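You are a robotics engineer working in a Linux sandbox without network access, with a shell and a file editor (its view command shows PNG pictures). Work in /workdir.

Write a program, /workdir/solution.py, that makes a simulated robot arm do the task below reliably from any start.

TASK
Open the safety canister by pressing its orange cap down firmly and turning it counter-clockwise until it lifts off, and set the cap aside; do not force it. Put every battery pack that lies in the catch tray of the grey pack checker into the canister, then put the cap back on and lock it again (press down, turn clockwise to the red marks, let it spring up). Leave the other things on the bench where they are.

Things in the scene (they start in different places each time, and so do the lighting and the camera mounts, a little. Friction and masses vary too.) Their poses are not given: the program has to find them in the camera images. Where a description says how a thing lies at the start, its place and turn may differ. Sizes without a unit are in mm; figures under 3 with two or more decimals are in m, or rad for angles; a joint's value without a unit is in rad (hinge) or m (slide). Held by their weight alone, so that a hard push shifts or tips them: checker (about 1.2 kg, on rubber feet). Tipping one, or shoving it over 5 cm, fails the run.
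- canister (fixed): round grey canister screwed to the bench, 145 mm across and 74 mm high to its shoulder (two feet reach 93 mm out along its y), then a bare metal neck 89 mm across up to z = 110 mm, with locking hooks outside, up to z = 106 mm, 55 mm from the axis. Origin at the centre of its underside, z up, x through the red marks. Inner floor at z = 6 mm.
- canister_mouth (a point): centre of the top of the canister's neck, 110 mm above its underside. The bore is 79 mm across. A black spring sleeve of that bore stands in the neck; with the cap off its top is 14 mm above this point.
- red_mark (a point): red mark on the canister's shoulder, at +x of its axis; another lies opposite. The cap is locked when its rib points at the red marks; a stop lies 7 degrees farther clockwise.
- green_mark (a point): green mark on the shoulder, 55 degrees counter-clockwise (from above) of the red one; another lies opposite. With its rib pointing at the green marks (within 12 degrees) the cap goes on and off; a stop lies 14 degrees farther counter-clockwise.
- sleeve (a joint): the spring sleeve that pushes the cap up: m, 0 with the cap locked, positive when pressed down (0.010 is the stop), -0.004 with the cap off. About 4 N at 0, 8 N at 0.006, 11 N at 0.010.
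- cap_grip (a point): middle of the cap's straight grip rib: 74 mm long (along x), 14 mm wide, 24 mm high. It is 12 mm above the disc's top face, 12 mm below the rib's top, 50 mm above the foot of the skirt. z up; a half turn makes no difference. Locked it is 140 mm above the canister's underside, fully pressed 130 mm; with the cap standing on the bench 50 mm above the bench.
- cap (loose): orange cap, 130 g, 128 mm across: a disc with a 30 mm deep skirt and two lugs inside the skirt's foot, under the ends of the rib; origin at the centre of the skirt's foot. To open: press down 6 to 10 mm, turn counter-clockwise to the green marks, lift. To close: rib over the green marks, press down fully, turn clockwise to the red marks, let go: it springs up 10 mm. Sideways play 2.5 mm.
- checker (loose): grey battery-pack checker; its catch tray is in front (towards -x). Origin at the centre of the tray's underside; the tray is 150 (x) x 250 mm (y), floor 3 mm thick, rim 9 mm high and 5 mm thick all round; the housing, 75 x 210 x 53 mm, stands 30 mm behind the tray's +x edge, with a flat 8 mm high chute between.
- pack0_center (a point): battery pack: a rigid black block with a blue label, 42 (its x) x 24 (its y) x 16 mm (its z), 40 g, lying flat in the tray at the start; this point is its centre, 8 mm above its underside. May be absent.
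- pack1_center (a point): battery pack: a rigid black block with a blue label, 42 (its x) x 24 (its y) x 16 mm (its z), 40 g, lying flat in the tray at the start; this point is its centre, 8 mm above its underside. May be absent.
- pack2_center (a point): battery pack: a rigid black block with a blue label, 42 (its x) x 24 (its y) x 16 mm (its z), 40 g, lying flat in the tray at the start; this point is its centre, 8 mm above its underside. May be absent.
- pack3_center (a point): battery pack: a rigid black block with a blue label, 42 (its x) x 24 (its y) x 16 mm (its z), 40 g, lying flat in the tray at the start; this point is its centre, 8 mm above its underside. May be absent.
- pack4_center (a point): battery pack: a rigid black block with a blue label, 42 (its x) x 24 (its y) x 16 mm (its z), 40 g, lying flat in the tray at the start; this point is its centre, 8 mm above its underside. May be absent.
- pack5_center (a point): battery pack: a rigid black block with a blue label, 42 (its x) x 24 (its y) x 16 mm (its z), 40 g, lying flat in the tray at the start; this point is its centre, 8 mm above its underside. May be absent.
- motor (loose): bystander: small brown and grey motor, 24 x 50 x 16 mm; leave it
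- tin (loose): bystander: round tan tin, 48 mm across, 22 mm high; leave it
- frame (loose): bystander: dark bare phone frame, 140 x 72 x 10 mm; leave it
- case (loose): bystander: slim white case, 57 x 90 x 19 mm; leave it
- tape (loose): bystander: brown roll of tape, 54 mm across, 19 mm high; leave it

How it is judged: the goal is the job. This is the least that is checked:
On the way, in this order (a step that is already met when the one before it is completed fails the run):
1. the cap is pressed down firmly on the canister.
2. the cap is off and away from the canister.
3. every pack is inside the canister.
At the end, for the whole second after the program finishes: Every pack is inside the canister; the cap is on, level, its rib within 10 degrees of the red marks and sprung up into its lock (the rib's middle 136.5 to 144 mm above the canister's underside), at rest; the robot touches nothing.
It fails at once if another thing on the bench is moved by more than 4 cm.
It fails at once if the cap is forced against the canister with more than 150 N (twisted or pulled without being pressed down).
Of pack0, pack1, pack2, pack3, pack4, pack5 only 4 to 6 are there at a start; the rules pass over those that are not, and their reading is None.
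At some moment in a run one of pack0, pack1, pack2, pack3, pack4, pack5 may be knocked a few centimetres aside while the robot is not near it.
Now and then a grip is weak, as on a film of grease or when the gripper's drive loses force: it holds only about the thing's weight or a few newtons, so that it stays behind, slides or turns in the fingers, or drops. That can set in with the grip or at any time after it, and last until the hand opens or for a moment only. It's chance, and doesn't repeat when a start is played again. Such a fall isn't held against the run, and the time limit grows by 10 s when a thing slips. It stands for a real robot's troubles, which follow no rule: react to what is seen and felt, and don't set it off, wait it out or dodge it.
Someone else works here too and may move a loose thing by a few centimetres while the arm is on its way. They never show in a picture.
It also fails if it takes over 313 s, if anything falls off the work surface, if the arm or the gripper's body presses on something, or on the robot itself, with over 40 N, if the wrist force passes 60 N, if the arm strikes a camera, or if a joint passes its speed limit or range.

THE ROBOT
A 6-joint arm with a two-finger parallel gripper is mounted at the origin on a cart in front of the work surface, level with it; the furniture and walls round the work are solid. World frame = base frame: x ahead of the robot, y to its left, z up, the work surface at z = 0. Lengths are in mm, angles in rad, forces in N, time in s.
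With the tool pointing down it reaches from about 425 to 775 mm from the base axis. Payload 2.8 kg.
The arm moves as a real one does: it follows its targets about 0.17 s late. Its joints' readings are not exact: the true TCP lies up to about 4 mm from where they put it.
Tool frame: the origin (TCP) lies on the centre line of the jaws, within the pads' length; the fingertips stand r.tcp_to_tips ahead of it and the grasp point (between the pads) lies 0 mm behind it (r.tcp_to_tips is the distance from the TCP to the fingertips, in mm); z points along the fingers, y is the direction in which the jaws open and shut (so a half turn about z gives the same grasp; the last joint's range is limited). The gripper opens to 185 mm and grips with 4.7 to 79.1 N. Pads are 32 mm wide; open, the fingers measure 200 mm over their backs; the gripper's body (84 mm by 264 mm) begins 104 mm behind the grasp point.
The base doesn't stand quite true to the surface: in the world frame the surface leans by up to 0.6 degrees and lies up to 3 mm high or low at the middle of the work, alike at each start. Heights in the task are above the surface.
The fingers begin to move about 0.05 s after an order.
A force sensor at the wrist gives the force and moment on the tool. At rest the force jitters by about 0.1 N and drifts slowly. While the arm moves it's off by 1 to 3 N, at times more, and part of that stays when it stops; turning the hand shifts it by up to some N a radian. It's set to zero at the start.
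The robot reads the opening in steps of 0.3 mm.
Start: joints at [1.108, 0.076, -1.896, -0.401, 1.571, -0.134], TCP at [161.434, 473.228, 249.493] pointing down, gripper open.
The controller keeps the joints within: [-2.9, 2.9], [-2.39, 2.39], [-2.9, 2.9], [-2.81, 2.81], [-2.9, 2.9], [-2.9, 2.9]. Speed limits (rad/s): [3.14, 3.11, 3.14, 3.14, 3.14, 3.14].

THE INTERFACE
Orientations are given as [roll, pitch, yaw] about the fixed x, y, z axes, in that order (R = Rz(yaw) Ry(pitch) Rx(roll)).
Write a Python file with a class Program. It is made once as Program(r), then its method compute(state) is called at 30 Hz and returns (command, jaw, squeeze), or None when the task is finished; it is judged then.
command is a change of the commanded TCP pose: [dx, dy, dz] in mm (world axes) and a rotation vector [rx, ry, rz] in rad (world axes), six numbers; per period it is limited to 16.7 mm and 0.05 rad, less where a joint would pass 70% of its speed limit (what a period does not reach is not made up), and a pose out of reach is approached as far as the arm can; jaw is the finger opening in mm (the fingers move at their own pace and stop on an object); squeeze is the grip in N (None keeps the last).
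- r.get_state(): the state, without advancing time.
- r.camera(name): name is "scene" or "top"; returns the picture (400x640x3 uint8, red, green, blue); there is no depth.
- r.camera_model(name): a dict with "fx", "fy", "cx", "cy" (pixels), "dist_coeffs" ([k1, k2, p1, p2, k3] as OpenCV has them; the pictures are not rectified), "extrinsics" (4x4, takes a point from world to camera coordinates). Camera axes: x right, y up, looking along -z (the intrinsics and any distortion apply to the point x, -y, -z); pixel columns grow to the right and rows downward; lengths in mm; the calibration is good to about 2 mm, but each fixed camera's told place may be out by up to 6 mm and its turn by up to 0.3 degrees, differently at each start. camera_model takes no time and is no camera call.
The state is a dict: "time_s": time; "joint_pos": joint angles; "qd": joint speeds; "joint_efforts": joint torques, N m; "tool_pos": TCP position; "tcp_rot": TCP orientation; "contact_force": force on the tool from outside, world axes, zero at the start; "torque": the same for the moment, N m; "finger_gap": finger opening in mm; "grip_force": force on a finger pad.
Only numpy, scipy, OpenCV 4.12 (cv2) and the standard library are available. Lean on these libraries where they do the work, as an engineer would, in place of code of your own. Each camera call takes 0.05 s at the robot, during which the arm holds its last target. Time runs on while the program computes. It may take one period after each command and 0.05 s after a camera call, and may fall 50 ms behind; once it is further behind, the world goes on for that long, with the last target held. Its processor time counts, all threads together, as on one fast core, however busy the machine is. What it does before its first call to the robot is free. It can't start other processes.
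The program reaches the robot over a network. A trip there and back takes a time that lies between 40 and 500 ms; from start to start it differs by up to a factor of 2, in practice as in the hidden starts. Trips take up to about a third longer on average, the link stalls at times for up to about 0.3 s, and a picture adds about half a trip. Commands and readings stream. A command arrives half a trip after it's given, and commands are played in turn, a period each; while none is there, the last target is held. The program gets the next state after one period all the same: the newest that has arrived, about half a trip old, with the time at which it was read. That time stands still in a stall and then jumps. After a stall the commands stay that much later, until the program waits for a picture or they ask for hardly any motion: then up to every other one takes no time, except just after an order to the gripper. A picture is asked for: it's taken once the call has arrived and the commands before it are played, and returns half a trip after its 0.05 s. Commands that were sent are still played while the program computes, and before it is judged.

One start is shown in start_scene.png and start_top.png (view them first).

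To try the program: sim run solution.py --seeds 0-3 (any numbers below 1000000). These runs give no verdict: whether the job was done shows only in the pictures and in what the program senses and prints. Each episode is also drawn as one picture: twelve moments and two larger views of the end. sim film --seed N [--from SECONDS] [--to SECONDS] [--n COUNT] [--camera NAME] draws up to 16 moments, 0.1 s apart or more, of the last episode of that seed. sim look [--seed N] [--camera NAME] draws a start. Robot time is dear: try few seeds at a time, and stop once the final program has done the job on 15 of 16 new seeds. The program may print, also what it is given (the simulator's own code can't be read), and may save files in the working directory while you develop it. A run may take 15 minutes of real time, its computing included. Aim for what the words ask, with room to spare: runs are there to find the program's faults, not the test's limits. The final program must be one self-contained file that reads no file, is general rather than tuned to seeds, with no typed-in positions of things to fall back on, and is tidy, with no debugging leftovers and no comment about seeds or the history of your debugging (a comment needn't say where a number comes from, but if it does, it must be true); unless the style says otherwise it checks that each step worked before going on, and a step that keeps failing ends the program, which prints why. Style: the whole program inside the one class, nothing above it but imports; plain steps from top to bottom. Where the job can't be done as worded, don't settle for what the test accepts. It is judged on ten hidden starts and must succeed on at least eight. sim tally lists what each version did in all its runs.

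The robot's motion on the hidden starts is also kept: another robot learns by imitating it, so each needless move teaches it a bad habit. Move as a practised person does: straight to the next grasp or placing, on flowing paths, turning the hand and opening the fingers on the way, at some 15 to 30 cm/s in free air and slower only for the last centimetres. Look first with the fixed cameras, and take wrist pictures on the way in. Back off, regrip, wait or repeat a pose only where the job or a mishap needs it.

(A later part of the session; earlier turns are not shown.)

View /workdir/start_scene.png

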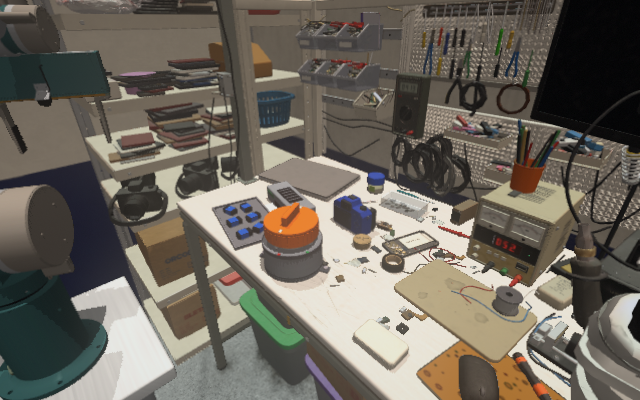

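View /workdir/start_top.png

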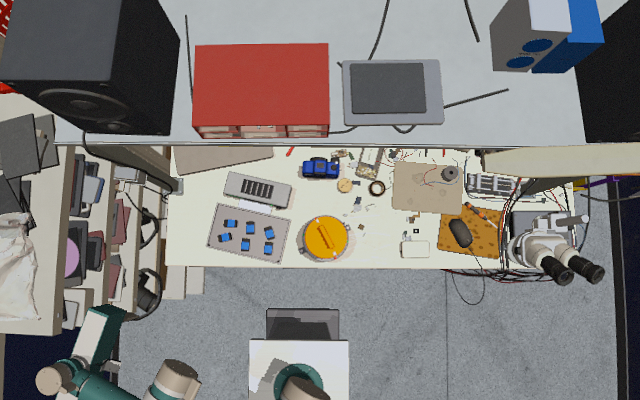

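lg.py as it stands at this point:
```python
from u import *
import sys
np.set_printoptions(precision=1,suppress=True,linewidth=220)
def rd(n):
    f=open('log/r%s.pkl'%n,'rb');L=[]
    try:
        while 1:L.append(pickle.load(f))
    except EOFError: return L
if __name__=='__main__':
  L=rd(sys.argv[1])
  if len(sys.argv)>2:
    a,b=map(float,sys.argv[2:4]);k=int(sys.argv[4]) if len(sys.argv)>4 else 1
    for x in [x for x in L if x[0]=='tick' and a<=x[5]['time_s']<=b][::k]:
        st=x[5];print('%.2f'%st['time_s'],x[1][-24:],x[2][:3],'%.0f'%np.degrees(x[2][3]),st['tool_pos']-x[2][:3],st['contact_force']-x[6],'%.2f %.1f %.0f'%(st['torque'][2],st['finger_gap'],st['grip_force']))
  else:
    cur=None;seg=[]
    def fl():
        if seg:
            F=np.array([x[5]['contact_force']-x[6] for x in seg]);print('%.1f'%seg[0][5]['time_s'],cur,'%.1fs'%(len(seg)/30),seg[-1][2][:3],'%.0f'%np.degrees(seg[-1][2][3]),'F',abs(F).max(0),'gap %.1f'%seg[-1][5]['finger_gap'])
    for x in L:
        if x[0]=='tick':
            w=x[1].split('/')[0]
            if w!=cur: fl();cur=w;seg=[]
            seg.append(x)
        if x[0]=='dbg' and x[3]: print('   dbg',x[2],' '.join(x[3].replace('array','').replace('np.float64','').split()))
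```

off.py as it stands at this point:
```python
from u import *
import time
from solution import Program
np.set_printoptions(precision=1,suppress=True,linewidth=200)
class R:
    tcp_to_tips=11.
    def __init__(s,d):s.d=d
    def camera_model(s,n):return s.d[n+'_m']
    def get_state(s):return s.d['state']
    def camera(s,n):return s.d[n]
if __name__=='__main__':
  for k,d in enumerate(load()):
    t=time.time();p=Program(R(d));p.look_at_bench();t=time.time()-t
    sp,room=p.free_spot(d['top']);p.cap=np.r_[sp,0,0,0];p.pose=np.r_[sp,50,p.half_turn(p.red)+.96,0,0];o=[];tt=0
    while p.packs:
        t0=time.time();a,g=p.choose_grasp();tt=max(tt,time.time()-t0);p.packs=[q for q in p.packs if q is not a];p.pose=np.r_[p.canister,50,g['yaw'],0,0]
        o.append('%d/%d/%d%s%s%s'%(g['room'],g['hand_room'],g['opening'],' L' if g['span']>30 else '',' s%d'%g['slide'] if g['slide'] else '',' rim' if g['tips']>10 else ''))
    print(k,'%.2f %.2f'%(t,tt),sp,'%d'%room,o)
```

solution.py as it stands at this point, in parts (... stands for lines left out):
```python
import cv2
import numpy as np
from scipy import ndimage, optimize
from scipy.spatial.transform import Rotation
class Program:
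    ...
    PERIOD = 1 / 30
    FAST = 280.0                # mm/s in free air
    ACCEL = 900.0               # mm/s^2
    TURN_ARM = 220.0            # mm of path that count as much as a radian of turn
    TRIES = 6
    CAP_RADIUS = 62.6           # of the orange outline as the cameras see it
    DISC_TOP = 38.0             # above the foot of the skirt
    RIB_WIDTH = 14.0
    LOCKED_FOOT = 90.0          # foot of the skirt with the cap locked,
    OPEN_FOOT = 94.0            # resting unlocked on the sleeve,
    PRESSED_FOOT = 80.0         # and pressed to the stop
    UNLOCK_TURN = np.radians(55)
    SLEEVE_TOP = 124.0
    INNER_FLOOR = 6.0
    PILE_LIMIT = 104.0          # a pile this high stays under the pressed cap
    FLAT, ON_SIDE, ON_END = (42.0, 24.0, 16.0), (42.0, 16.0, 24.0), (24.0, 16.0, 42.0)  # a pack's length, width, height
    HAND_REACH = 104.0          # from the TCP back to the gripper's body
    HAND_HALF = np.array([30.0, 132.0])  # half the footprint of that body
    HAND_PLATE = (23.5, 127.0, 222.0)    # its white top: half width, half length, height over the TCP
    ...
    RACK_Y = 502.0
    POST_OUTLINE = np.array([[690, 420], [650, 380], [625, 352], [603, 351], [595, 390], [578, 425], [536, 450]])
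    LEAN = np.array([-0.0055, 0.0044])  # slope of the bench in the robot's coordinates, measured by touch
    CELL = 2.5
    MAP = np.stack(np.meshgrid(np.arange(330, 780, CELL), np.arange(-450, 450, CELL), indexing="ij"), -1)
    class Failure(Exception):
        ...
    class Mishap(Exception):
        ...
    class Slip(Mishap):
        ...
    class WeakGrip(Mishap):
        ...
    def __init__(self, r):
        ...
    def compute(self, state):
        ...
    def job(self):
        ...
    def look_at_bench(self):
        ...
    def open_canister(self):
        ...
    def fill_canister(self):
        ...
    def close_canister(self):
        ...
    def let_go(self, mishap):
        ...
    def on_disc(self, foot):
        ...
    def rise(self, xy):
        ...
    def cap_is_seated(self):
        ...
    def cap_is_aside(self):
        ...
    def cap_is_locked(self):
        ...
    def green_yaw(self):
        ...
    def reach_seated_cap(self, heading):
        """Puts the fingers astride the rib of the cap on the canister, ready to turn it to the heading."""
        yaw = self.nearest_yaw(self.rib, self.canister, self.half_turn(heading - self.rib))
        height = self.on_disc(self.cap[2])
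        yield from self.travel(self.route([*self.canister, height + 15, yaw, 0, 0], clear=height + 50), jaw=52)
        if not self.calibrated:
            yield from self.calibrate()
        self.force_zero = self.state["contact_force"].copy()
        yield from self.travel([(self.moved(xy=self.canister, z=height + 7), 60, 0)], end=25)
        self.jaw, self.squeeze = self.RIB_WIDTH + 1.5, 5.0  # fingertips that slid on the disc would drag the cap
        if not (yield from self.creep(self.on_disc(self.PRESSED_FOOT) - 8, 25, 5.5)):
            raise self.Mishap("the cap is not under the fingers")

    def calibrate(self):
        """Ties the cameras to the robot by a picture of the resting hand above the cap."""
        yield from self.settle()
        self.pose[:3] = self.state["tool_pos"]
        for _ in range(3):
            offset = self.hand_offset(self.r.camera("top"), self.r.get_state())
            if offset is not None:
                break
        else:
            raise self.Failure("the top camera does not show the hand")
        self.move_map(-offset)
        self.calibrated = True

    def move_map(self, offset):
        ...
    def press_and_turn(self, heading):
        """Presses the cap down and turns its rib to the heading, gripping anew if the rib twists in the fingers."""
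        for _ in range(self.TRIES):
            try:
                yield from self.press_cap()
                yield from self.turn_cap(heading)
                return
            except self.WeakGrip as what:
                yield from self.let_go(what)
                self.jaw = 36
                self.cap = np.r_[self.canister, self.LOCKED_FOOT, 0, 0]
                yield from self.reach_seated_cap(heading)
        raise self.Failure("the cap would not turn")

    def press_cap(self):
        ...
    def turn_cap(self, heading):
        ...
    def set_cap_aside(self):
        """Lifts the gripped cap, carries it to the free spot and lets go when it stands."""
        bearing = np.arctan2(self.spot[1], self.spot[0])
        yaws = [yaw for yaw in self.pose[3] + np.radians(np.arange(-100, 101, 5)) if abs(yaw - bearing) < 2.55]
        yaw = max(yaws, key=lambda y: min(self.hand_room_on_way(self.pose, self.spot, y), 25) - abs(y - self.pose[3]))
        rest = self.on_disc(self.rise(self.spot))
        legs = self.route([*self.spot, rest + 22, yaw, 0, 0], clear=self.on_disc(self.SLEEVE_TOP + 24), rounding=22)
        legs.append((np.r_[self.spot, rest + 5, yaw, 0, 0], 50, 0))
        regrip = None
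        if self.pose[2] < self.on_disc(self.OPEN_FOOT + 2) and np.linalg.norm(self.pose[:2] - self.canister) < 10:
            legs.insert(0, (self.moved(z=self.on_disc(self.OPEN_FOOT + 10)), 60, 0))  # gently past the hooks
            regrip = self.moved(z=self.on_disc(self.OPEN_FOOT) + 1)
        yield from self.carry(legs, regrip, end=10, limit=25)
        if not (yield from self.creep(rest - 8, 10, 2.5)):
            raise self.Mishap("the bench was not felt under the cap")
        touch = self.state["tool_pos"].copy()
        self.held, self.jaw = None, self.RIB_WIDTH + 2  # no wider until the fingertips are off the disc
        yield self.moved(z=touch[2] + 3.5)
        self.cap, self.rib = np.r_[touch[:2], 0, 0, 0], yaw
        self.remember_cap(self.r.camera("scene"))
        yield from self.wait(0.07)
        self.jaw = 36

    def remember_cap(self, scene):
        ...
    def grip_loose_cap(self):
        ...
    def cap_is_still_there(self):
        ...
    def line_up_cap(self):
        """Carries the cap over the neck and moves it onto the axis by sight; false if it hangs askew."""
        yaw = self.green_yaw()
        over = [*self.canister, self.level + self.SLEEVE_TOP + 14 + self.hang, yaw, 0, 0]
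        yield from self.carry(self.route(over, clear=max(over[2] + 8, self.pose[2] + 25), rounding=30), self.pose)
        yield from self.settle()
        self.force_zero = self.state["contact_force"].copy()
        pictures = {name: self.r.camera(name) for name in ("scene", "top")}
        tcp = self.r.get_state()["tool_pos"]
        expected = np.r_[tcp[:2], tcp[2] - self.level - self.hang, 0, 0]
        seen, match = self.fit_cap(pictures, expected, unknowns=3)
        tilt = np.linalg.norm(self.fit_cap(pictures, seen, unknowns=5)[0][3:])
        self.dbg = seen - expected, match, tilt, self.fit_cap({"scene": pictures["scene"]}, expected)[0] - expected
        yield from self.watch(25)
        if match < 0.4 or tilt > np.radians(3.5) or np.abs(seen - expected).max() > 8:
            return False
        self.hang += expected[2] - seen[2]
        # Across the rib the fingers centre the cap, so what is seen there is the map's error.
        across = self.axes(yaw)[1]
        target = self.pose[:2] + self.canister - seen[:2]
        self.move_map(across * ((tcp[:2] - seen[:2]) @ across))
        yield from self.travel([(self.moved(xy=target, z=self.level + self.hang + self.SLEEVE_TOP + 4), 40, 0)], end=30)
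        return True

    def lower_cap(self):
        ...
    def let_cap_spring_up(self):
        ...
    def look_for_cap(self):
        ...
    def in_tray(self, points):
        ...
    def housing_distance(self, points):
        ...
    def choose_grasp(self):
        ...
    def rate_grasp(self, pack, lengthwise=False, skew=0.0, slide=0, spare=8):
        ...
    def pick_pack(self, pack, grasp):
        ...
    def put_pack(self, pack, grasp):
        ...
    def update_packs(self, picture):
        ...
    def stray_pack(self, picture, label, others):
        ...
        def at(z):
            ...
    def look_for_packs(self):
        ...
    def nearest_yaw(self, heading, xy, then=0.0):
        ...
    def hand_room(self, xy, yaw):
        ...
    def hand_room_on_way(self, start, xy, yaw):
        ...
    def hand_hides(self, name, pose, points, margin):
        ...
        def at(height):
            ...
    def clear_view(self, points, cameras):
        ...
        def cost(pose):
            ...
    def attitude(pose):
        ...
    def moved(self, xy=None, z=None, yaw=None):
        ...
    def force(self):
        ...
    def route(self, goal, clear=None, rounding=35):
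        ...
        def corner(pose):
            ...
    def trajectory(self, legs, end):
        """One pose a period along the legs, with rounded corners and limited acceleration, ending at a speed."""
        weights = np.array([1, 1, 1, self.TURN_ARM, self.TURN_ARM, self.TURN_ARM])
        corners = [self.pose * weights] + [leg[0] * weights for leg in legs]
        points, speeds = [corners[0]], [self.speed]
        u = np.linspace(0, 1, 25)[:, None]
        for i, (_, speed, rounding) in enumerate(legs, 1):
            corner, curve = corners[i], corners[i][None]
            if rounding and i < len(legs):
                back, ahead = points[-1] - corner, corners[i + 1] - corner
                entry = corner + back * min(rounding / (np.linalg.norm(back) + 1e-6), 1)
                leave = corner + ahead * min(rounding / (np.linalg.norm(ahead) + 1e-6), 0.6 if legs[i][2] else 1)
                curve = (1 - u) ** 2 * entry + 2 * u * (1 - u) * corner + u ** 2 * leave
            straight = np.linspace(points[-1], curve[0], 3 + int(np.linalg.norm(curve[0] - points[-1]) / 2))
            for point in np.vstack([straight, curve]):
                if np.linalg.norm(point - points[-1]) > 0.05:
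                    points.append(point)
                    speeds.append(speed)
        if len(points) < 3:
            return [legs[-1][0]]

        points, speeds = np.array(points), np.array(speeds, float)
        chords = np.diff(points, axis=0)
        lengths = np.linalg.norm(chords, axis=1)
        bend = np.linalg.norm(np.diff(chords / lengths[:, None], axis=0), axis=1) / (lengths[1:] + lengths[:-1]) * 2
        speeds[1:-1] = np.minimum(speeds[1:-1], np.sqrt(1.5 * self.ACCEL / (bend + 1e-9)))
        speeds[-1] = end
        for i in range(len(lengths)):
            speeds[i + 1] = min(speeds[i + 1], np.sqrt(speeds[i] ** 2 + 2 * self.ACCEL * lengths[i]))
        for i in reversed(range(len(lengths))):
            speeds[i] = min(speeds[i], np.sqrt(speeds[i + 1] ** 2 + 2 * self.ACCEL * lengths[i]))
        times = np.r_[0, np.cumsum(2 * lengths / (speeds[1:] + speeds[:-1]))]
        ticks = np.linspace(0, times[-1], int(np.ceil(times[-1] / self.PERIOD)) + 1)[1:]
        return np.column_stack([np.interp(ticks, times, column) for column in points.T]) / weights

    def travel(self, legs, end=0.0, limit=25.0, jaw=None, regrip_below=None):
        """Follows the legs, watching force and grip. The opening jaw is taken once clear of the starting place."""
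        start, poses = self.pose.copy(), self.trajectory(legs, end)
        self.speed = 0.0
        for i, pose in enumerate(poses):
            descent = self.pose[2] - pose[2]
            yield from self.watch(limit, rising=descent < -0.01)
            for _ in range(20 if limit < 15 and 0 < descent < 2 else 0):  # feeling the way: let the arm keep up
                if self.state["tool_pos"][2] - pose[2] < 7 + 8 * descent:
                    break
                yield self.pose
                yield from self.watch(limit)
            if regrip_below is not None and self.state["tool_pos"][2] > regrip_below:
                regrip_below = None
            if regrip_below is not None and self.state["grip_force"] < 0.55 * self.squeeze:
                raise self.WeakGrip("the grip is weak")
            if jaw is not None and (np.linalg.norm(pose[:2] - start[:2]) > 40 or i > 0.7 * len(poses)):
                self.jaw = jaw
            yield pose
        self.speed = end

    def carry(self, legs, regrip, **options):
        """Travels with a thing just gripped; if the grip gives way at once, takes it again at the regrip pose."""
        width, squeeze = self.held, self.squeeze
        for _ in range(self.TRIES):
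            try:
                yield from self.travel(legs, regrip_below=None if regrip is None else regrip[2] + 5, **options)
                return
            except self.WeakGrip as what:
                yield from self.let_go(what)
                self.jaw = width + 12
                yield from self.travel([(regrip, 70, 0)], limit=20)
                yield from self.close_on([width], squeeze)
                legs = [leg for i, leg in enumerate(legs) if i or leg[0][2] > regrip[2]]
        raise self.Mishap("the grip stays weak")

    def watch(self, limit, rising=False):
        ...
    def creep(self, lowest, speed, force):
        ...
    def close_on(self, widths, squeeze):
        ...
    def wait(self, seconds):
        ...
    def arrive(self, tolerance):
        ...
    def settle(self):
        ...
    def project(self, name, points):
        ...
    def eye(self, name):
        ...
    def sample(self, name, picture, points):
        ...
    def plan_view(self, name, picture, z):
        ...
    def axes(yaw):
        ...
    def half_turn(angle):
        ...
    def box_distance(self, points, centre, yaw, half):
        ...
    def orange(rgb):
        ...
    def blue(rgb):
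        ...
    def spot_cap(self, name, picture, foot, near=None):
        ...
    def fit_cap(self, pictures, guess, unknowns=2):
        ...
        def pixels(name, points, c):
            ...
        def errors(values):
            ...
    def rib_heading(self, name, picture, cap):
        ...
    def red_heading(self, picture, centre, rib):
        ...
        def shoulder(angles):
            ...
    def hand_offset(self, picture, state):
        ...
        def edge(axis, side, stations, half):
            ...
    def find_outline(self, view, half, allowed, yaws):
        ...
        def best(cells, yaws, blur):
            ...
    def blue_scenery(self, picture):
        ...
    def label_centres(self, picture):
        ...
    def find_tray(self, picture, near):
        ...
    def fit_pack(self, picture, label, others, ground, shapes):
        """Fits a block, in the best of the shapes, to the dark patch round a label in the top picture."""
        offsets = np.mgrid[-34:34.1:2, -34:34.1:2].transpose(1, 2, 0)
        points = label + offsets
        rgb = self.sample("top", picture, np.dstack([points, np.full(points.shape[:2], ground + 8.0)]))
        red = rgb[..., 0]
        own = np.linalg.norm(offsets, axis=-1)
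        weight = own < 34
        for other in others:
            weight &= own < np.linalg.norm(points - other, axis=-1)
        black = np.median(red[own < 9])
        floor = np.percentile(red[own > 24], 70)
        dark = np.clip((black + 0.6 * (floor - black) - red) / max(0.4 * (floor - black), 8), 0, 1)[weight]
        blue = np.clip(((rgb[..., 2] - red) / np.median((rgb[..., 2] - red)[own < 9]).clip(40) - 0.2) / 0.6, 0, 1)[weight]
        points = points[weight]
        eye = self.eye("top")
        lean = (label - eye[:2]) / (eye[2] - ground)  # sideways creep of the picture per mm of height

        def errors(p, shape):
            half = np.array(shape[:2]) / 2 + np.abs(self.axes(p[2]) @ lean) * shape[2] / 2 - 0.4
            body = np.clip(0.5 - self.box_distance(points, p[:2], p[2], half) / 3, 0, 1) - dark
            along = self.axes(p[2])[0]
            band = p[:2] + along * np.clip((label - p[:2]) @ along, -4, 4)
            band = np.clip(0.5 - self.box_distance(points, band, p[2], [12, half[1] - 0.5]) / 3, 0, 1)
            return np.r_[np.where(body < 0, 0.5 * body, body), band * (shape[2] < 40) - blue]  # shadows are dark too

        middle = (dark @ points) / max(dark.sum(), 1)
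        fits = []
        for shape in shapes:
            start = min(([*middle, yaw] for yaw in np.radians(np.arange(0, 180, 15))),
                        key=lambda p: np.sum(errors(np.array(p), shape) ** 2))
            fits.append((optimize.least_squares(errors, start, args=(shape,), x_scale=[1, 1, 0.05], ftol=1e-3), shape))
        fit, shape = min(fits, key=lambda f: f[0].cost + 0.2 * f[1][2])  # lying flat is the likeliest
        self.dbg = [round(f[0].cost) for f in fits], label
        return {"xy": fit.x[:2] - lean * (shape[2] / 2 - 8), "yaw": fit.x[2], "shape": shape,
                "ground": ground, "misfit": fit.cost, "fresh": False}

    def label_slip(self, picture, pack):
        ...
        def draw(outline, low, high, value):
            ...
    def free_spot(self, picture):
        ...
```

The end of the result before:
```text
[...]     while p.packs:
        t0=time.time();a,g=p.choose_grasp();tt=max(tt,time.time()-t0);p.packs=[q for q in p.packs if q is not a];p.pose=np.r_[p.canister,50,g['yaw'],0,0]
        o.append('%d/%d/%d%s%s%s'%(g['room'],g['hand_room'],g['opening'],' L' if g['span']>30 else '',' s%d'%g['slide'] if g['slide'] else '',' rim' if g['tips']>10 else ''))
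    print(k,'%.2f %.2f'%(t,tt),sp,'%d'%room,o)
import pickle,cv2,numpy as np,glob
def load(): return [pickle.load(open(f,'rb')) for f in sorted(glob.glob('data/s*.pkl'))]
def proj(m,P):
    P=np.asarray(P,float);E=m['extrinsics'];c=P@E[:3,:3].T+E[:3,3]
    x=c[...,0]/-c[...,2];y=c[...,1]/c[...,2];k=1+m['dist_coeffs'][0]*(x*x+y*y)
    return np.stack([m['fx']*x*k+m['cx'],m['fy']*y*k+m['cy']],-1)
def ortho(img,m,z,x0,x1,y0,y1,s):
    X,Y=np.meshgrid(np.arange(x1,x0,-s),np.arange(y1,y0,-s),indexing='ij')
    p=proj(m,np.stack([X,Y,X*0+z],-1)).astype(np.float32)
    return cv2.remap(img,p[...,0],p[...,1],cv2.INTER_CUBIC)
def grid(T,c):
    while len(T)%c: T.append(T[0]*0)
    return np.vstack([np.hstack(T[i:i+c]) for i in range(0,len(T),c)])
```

```bash
cd /workdir && cp solution.py old2.py && python3 - <<'E'
s=open('solution.py').read()
def rep(a,b):
    global s
    assert s.count(a)==1,a
    s=s.replace(a,b)
rep('''            if regrip_below is not None and self.state["tool_pos"][2] > regrip_below:
                regrip_below = None
            if regrip_below is not None and self.state["grip_force"] < 0.55 * self.squeeze:
''','''            if gripped_at is not None and max(self.state["tool_pos"][2] - 5, self.pose[2] - 30) > gripped_at:
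                gripped_at = None
            if gripped_at is not None and self.state["grip_force"] < 0.55 * self.squeeze:
''')
rep('''jaw=None, regrip_below=None):
        """Follows the legs, watching force and grip. The opening jaw is taken once clear of the starting place."""
''','''jaw=None, gripped_at=None):
        """Follows the legs, watching force and grip. The opening jaw is taken once clear of the starting place.

        Near the height at which a thing was gripped, a loss of grip force is reported as well.
        """
''')
rep('regrip_below=None if regrip is None else regrip[2] + 5,','gripped_at=None if regrip is None else regrip[2],')
rep('''                yield from self.travel([(regrip, 70, 0)], limit=20)
''','''                yield from self.travel([(regrip, 28, 0)], limit=9)
''')
rep('''                self.jaw = 36
                self.cap = np.r_[self.canister, self.LOCKED_FOOT, 0, 0]
''','''                self.jaw = 36
                self.cap = np.r_[self.canister, self.LOCKED_FOOT, 0, 0]
                yield from self.travel([(self.moved(z=self.on_disc(self.OPEN_FOOT) + 2), 60, 0)], end=40, limit=45)
''')
rep('''        if not self.calibrated:
            yield from self.calibrate()
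''','''        yield from self.settle()
        if not self.calibrated:
            self.calibrate()
''')
rep('''        yield from self.settle()
        self.pose[:3] = self.state["tool_pos"]
''','''        self.pose[:3] = self.state["tool_pos"]
''')
rep('''self.TURN_ARM, self.TURN_ARM, self.TURN_ARM])''','''self.TURN_ARM, self.TILT_ARM, self.TILT_ARM])''')
rep('''    TRIES = 6
''','''    TILT_ARM = 550.0            # and of tilt
    TRIES = 6
''')
open('solution.py','w').write(s)
E
cat > t20.py <<'E'
from lg import *
from off import R,Program
d=load()[int(sys.argv[1])];L=rd(sys.argv[1])
p=Program(R(d));p.look_at_bench();p.calibrated=True
p.cap=np.r_[p.spot,0,0,0]
T=[]
for x in L:
    if x[0]=='pic' and x[1]=='top' and 'look_for' in x[4]:
        labels=p.label_centres(x[2])
        for i,l in enumerate(labels):
            if p.box_distance(l,*p.tray,[65,115])<0: continue
            k=p.stray_pack(x[2],l,np.delete(labels,i,0))
            if not k: continue
            g=np.mgrid[45:-45:-.3,45:-45:-.3].transpose(1,2,0)
            im=p.sample('top',x[2],np.dstack([l+g,np.full(g.shape[:2],k['ground']+k['shape'][2])]))
            im=(255*(im/255)**.6).astype(np.uint8)[...,::-1].copy()
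            c=k['xy']+np.array([[1,1],[1,-1],[-1,-1],[-1,1]])*np.array(k['shape'][:2])/2@p.axes(k['yaw'])
            cv2.polylines(im,[np.round((45-(c-l))/.3)[:,::-1].astype(np.int32)],True,(0,0,255))
            cv2.putText(im,'%.0f h%d %d'%(x[3]['time_s'],k['shape'][2],k['misfit']),(5,20),0,.6,(0,255,0),2);T.append(im)
cv2.imwrite('t.png',grid(T[:15],5))
E
python3 t20.py 20
```

View /workdir/t.png

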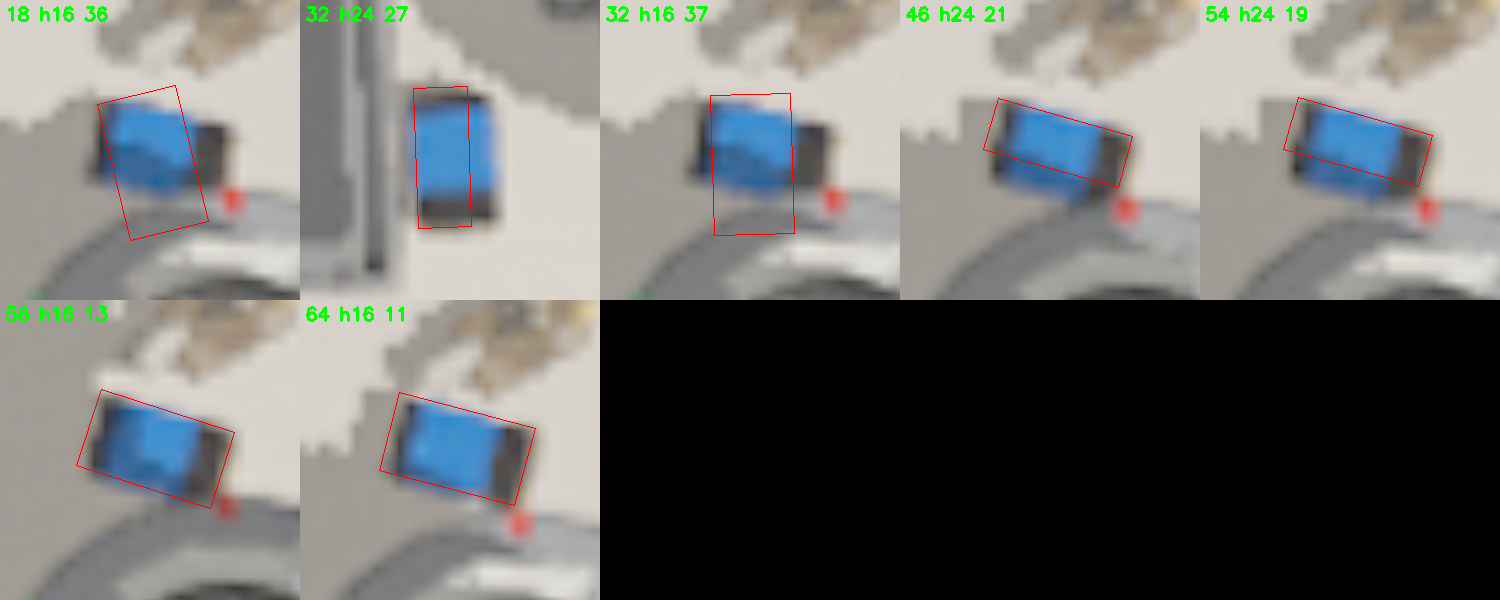

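```bash
cd /workdir && python3 - <<'E'
s=open('solution.py').read()
def rep(a,b):
    global s
    assert s.count(a)==1,a
    s=s.replace(a,b)
rep('''        floor = np.percentile(red[own > 24], 70)
''','''        floor = np.percentile(red[own > 24], 70)
        if ground != 3:  # outside the tray, shadows and the canister are much darker than the bright bench
            floor = black + 0.4 * (floor - black)
''')
rep('''        middle = (dark @ points) / max(dark.sum(), 1)
''','''        middles = ((dark @ points) / max(dark.sum(), 1), label)
''')
rep('''([*middle, yaw] for yaw in np.radians(np.arange(0, 180, 15))),''','''([*middle, yaw] for middle in middles for yaw in np.radians(np.arange(0, 180, 15))),''')
open('solution.py','w').write(s)
E
python3 t20.py 20; cp t.png a.png; python3 t20.py 14; cp t.png b.png;  python3 t20.py 5; cp t.png c.png; python3 t20.py 12; python3 -c "
import cv2,numpy as np
cv2.imwrite('t.png',cv2.resize(np.vstack([cv2.imread(f) for f in ('a.png','b.png','c.png','t.png')]),None,fx=.7,fy=.7))"
```

View /workdir/t.png

```text
Traceback (most recent call last):
  File "/workdir/t20.py", line 20, in <module>
    cv2.imwrite('t.png',grid(T[:15],5))
                        ~~~~^^^^^^^^^^
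  File "/workdir/u.py", line 13, in grid
    return np.vstack([np.hstack(T[i:i+c]) for i in range(0,len(T),c)])
           ~~~~~~~~~^^^^^^^^^^^^^^^^^^^^^^^^^^^^^^^^^^^^^^^^^^^^^^^^^^
ValueError: need at least one array to concatenate
Traceback (most recent call last):
  File "/workdir/t20.py", line 20, in <module>
    cv2.imwrite('t.png',grid(T[:15],5))
                        ~~~~^^^^^^^^^^
  File "/workdir/u.py", line 13, in grid
    return np.vstack([np.hstack(T[i:i+c]) for i in range(0,len(T),c)])
           ~~~~~~~~~^^^^^^^^^^^^^^^^^^^^^^^^^^^^^^^^^^^^^^^^^^^^^^^^^^
ValueError: need at least one array to concatenate
```

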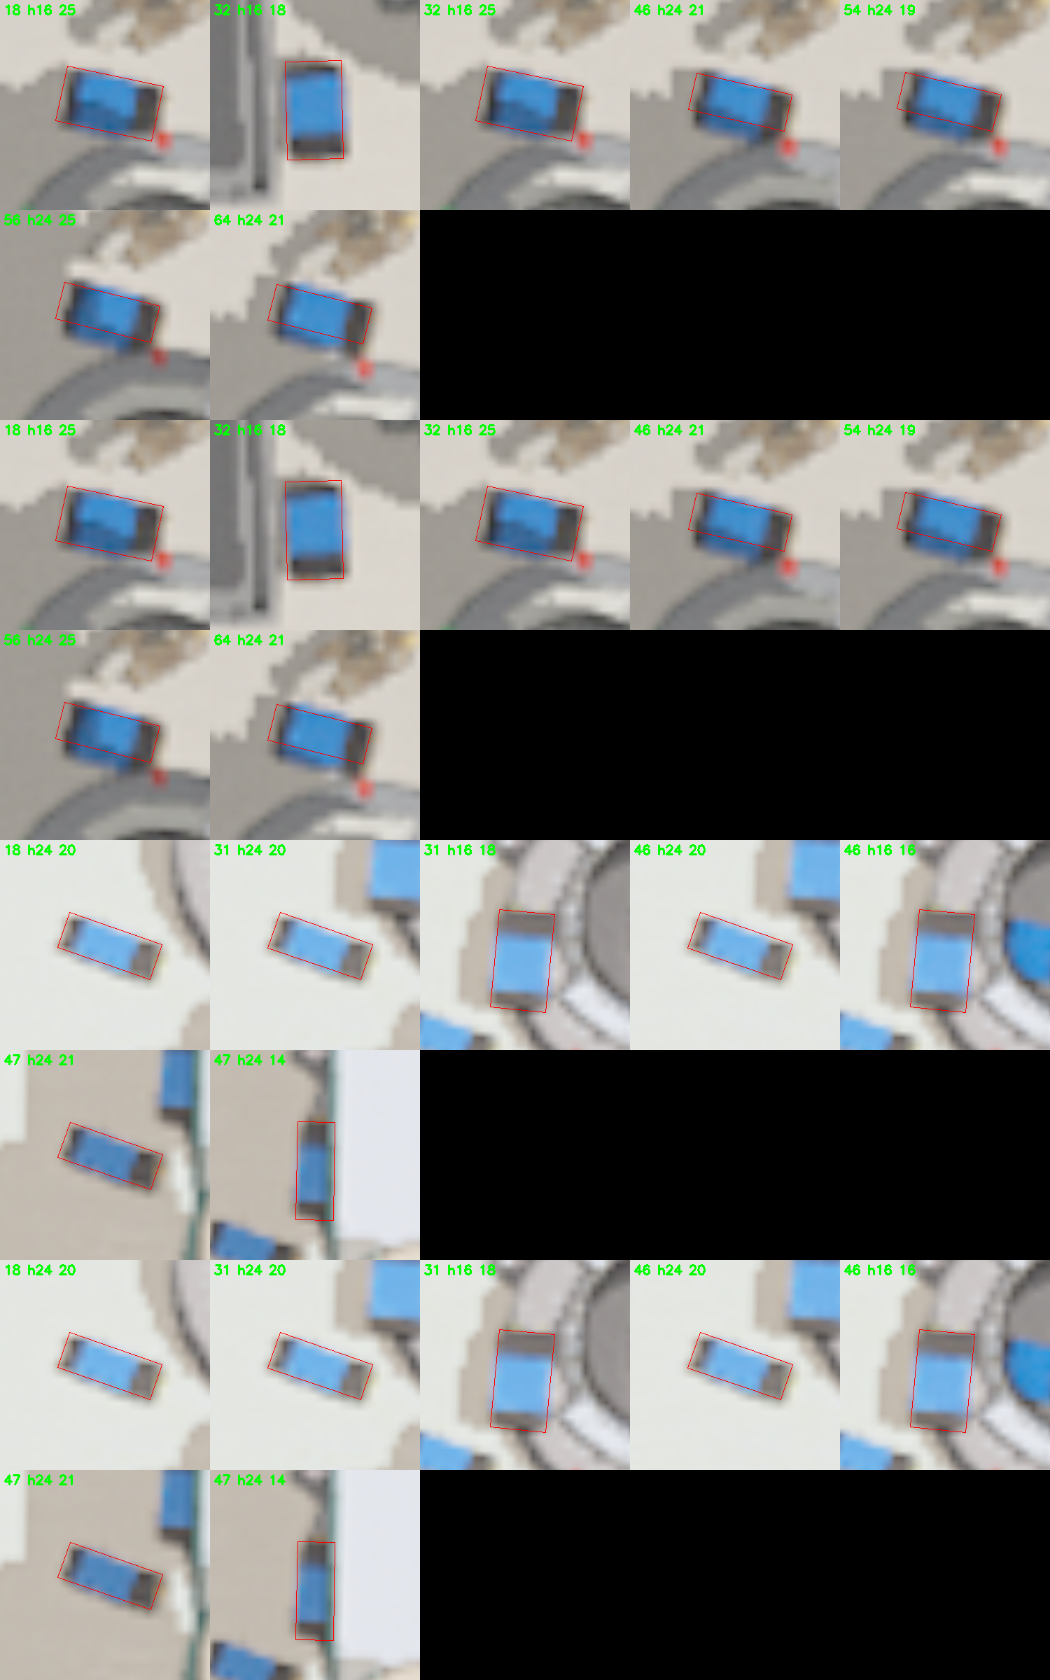

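```bash
cd /workdir && python3 - <<'E'
s=open('solution.py').read()
def rep(a,b):
    global s
    assert s.count(a)==1,a
    s=s.replace(a,b)
rep('''        floor = np.percentile(red[own > 24], 70)
        if ground != 3:  # outside the tray, shadows and the canister are much darker than the bright bench
            floor = black + 0.4 * (floor - black)
''','''        floor, inset = np.percentile(red[own > 24], 70), 0.4
        if ground != 3:  # outside the tray only the darkest counts, so that shadows and the canister do not
            floor, inset = black + 0.5 * (floor - black), 1.2
''')
rep("* shape[2] / 2 - 0.4\n","* shape[2] / 2 - inset\n")
rep("[12, half[1] - 0.5]","[12, half[1] + inset - 0.9]")
open('solution.py','w').write(s)
E
python3 t20.py 20; cp t.png a.png; python3 t20.py 14 2>/dev/null; cp t.png b.png; python3 t20.py 12 2>/dev/null; cp t.png c.png;  python3 t20.py 5 2>/dev/null; python3 -c "
import cv2,numpy as np
cv2.imwrite('t.png',cv2.resize(np.vstack([cv2.imread(f) for f in ('a.png','b.png','c.png','t.png')]),None,fx=.5,fy=.5))"
```

View /workdir/t.png

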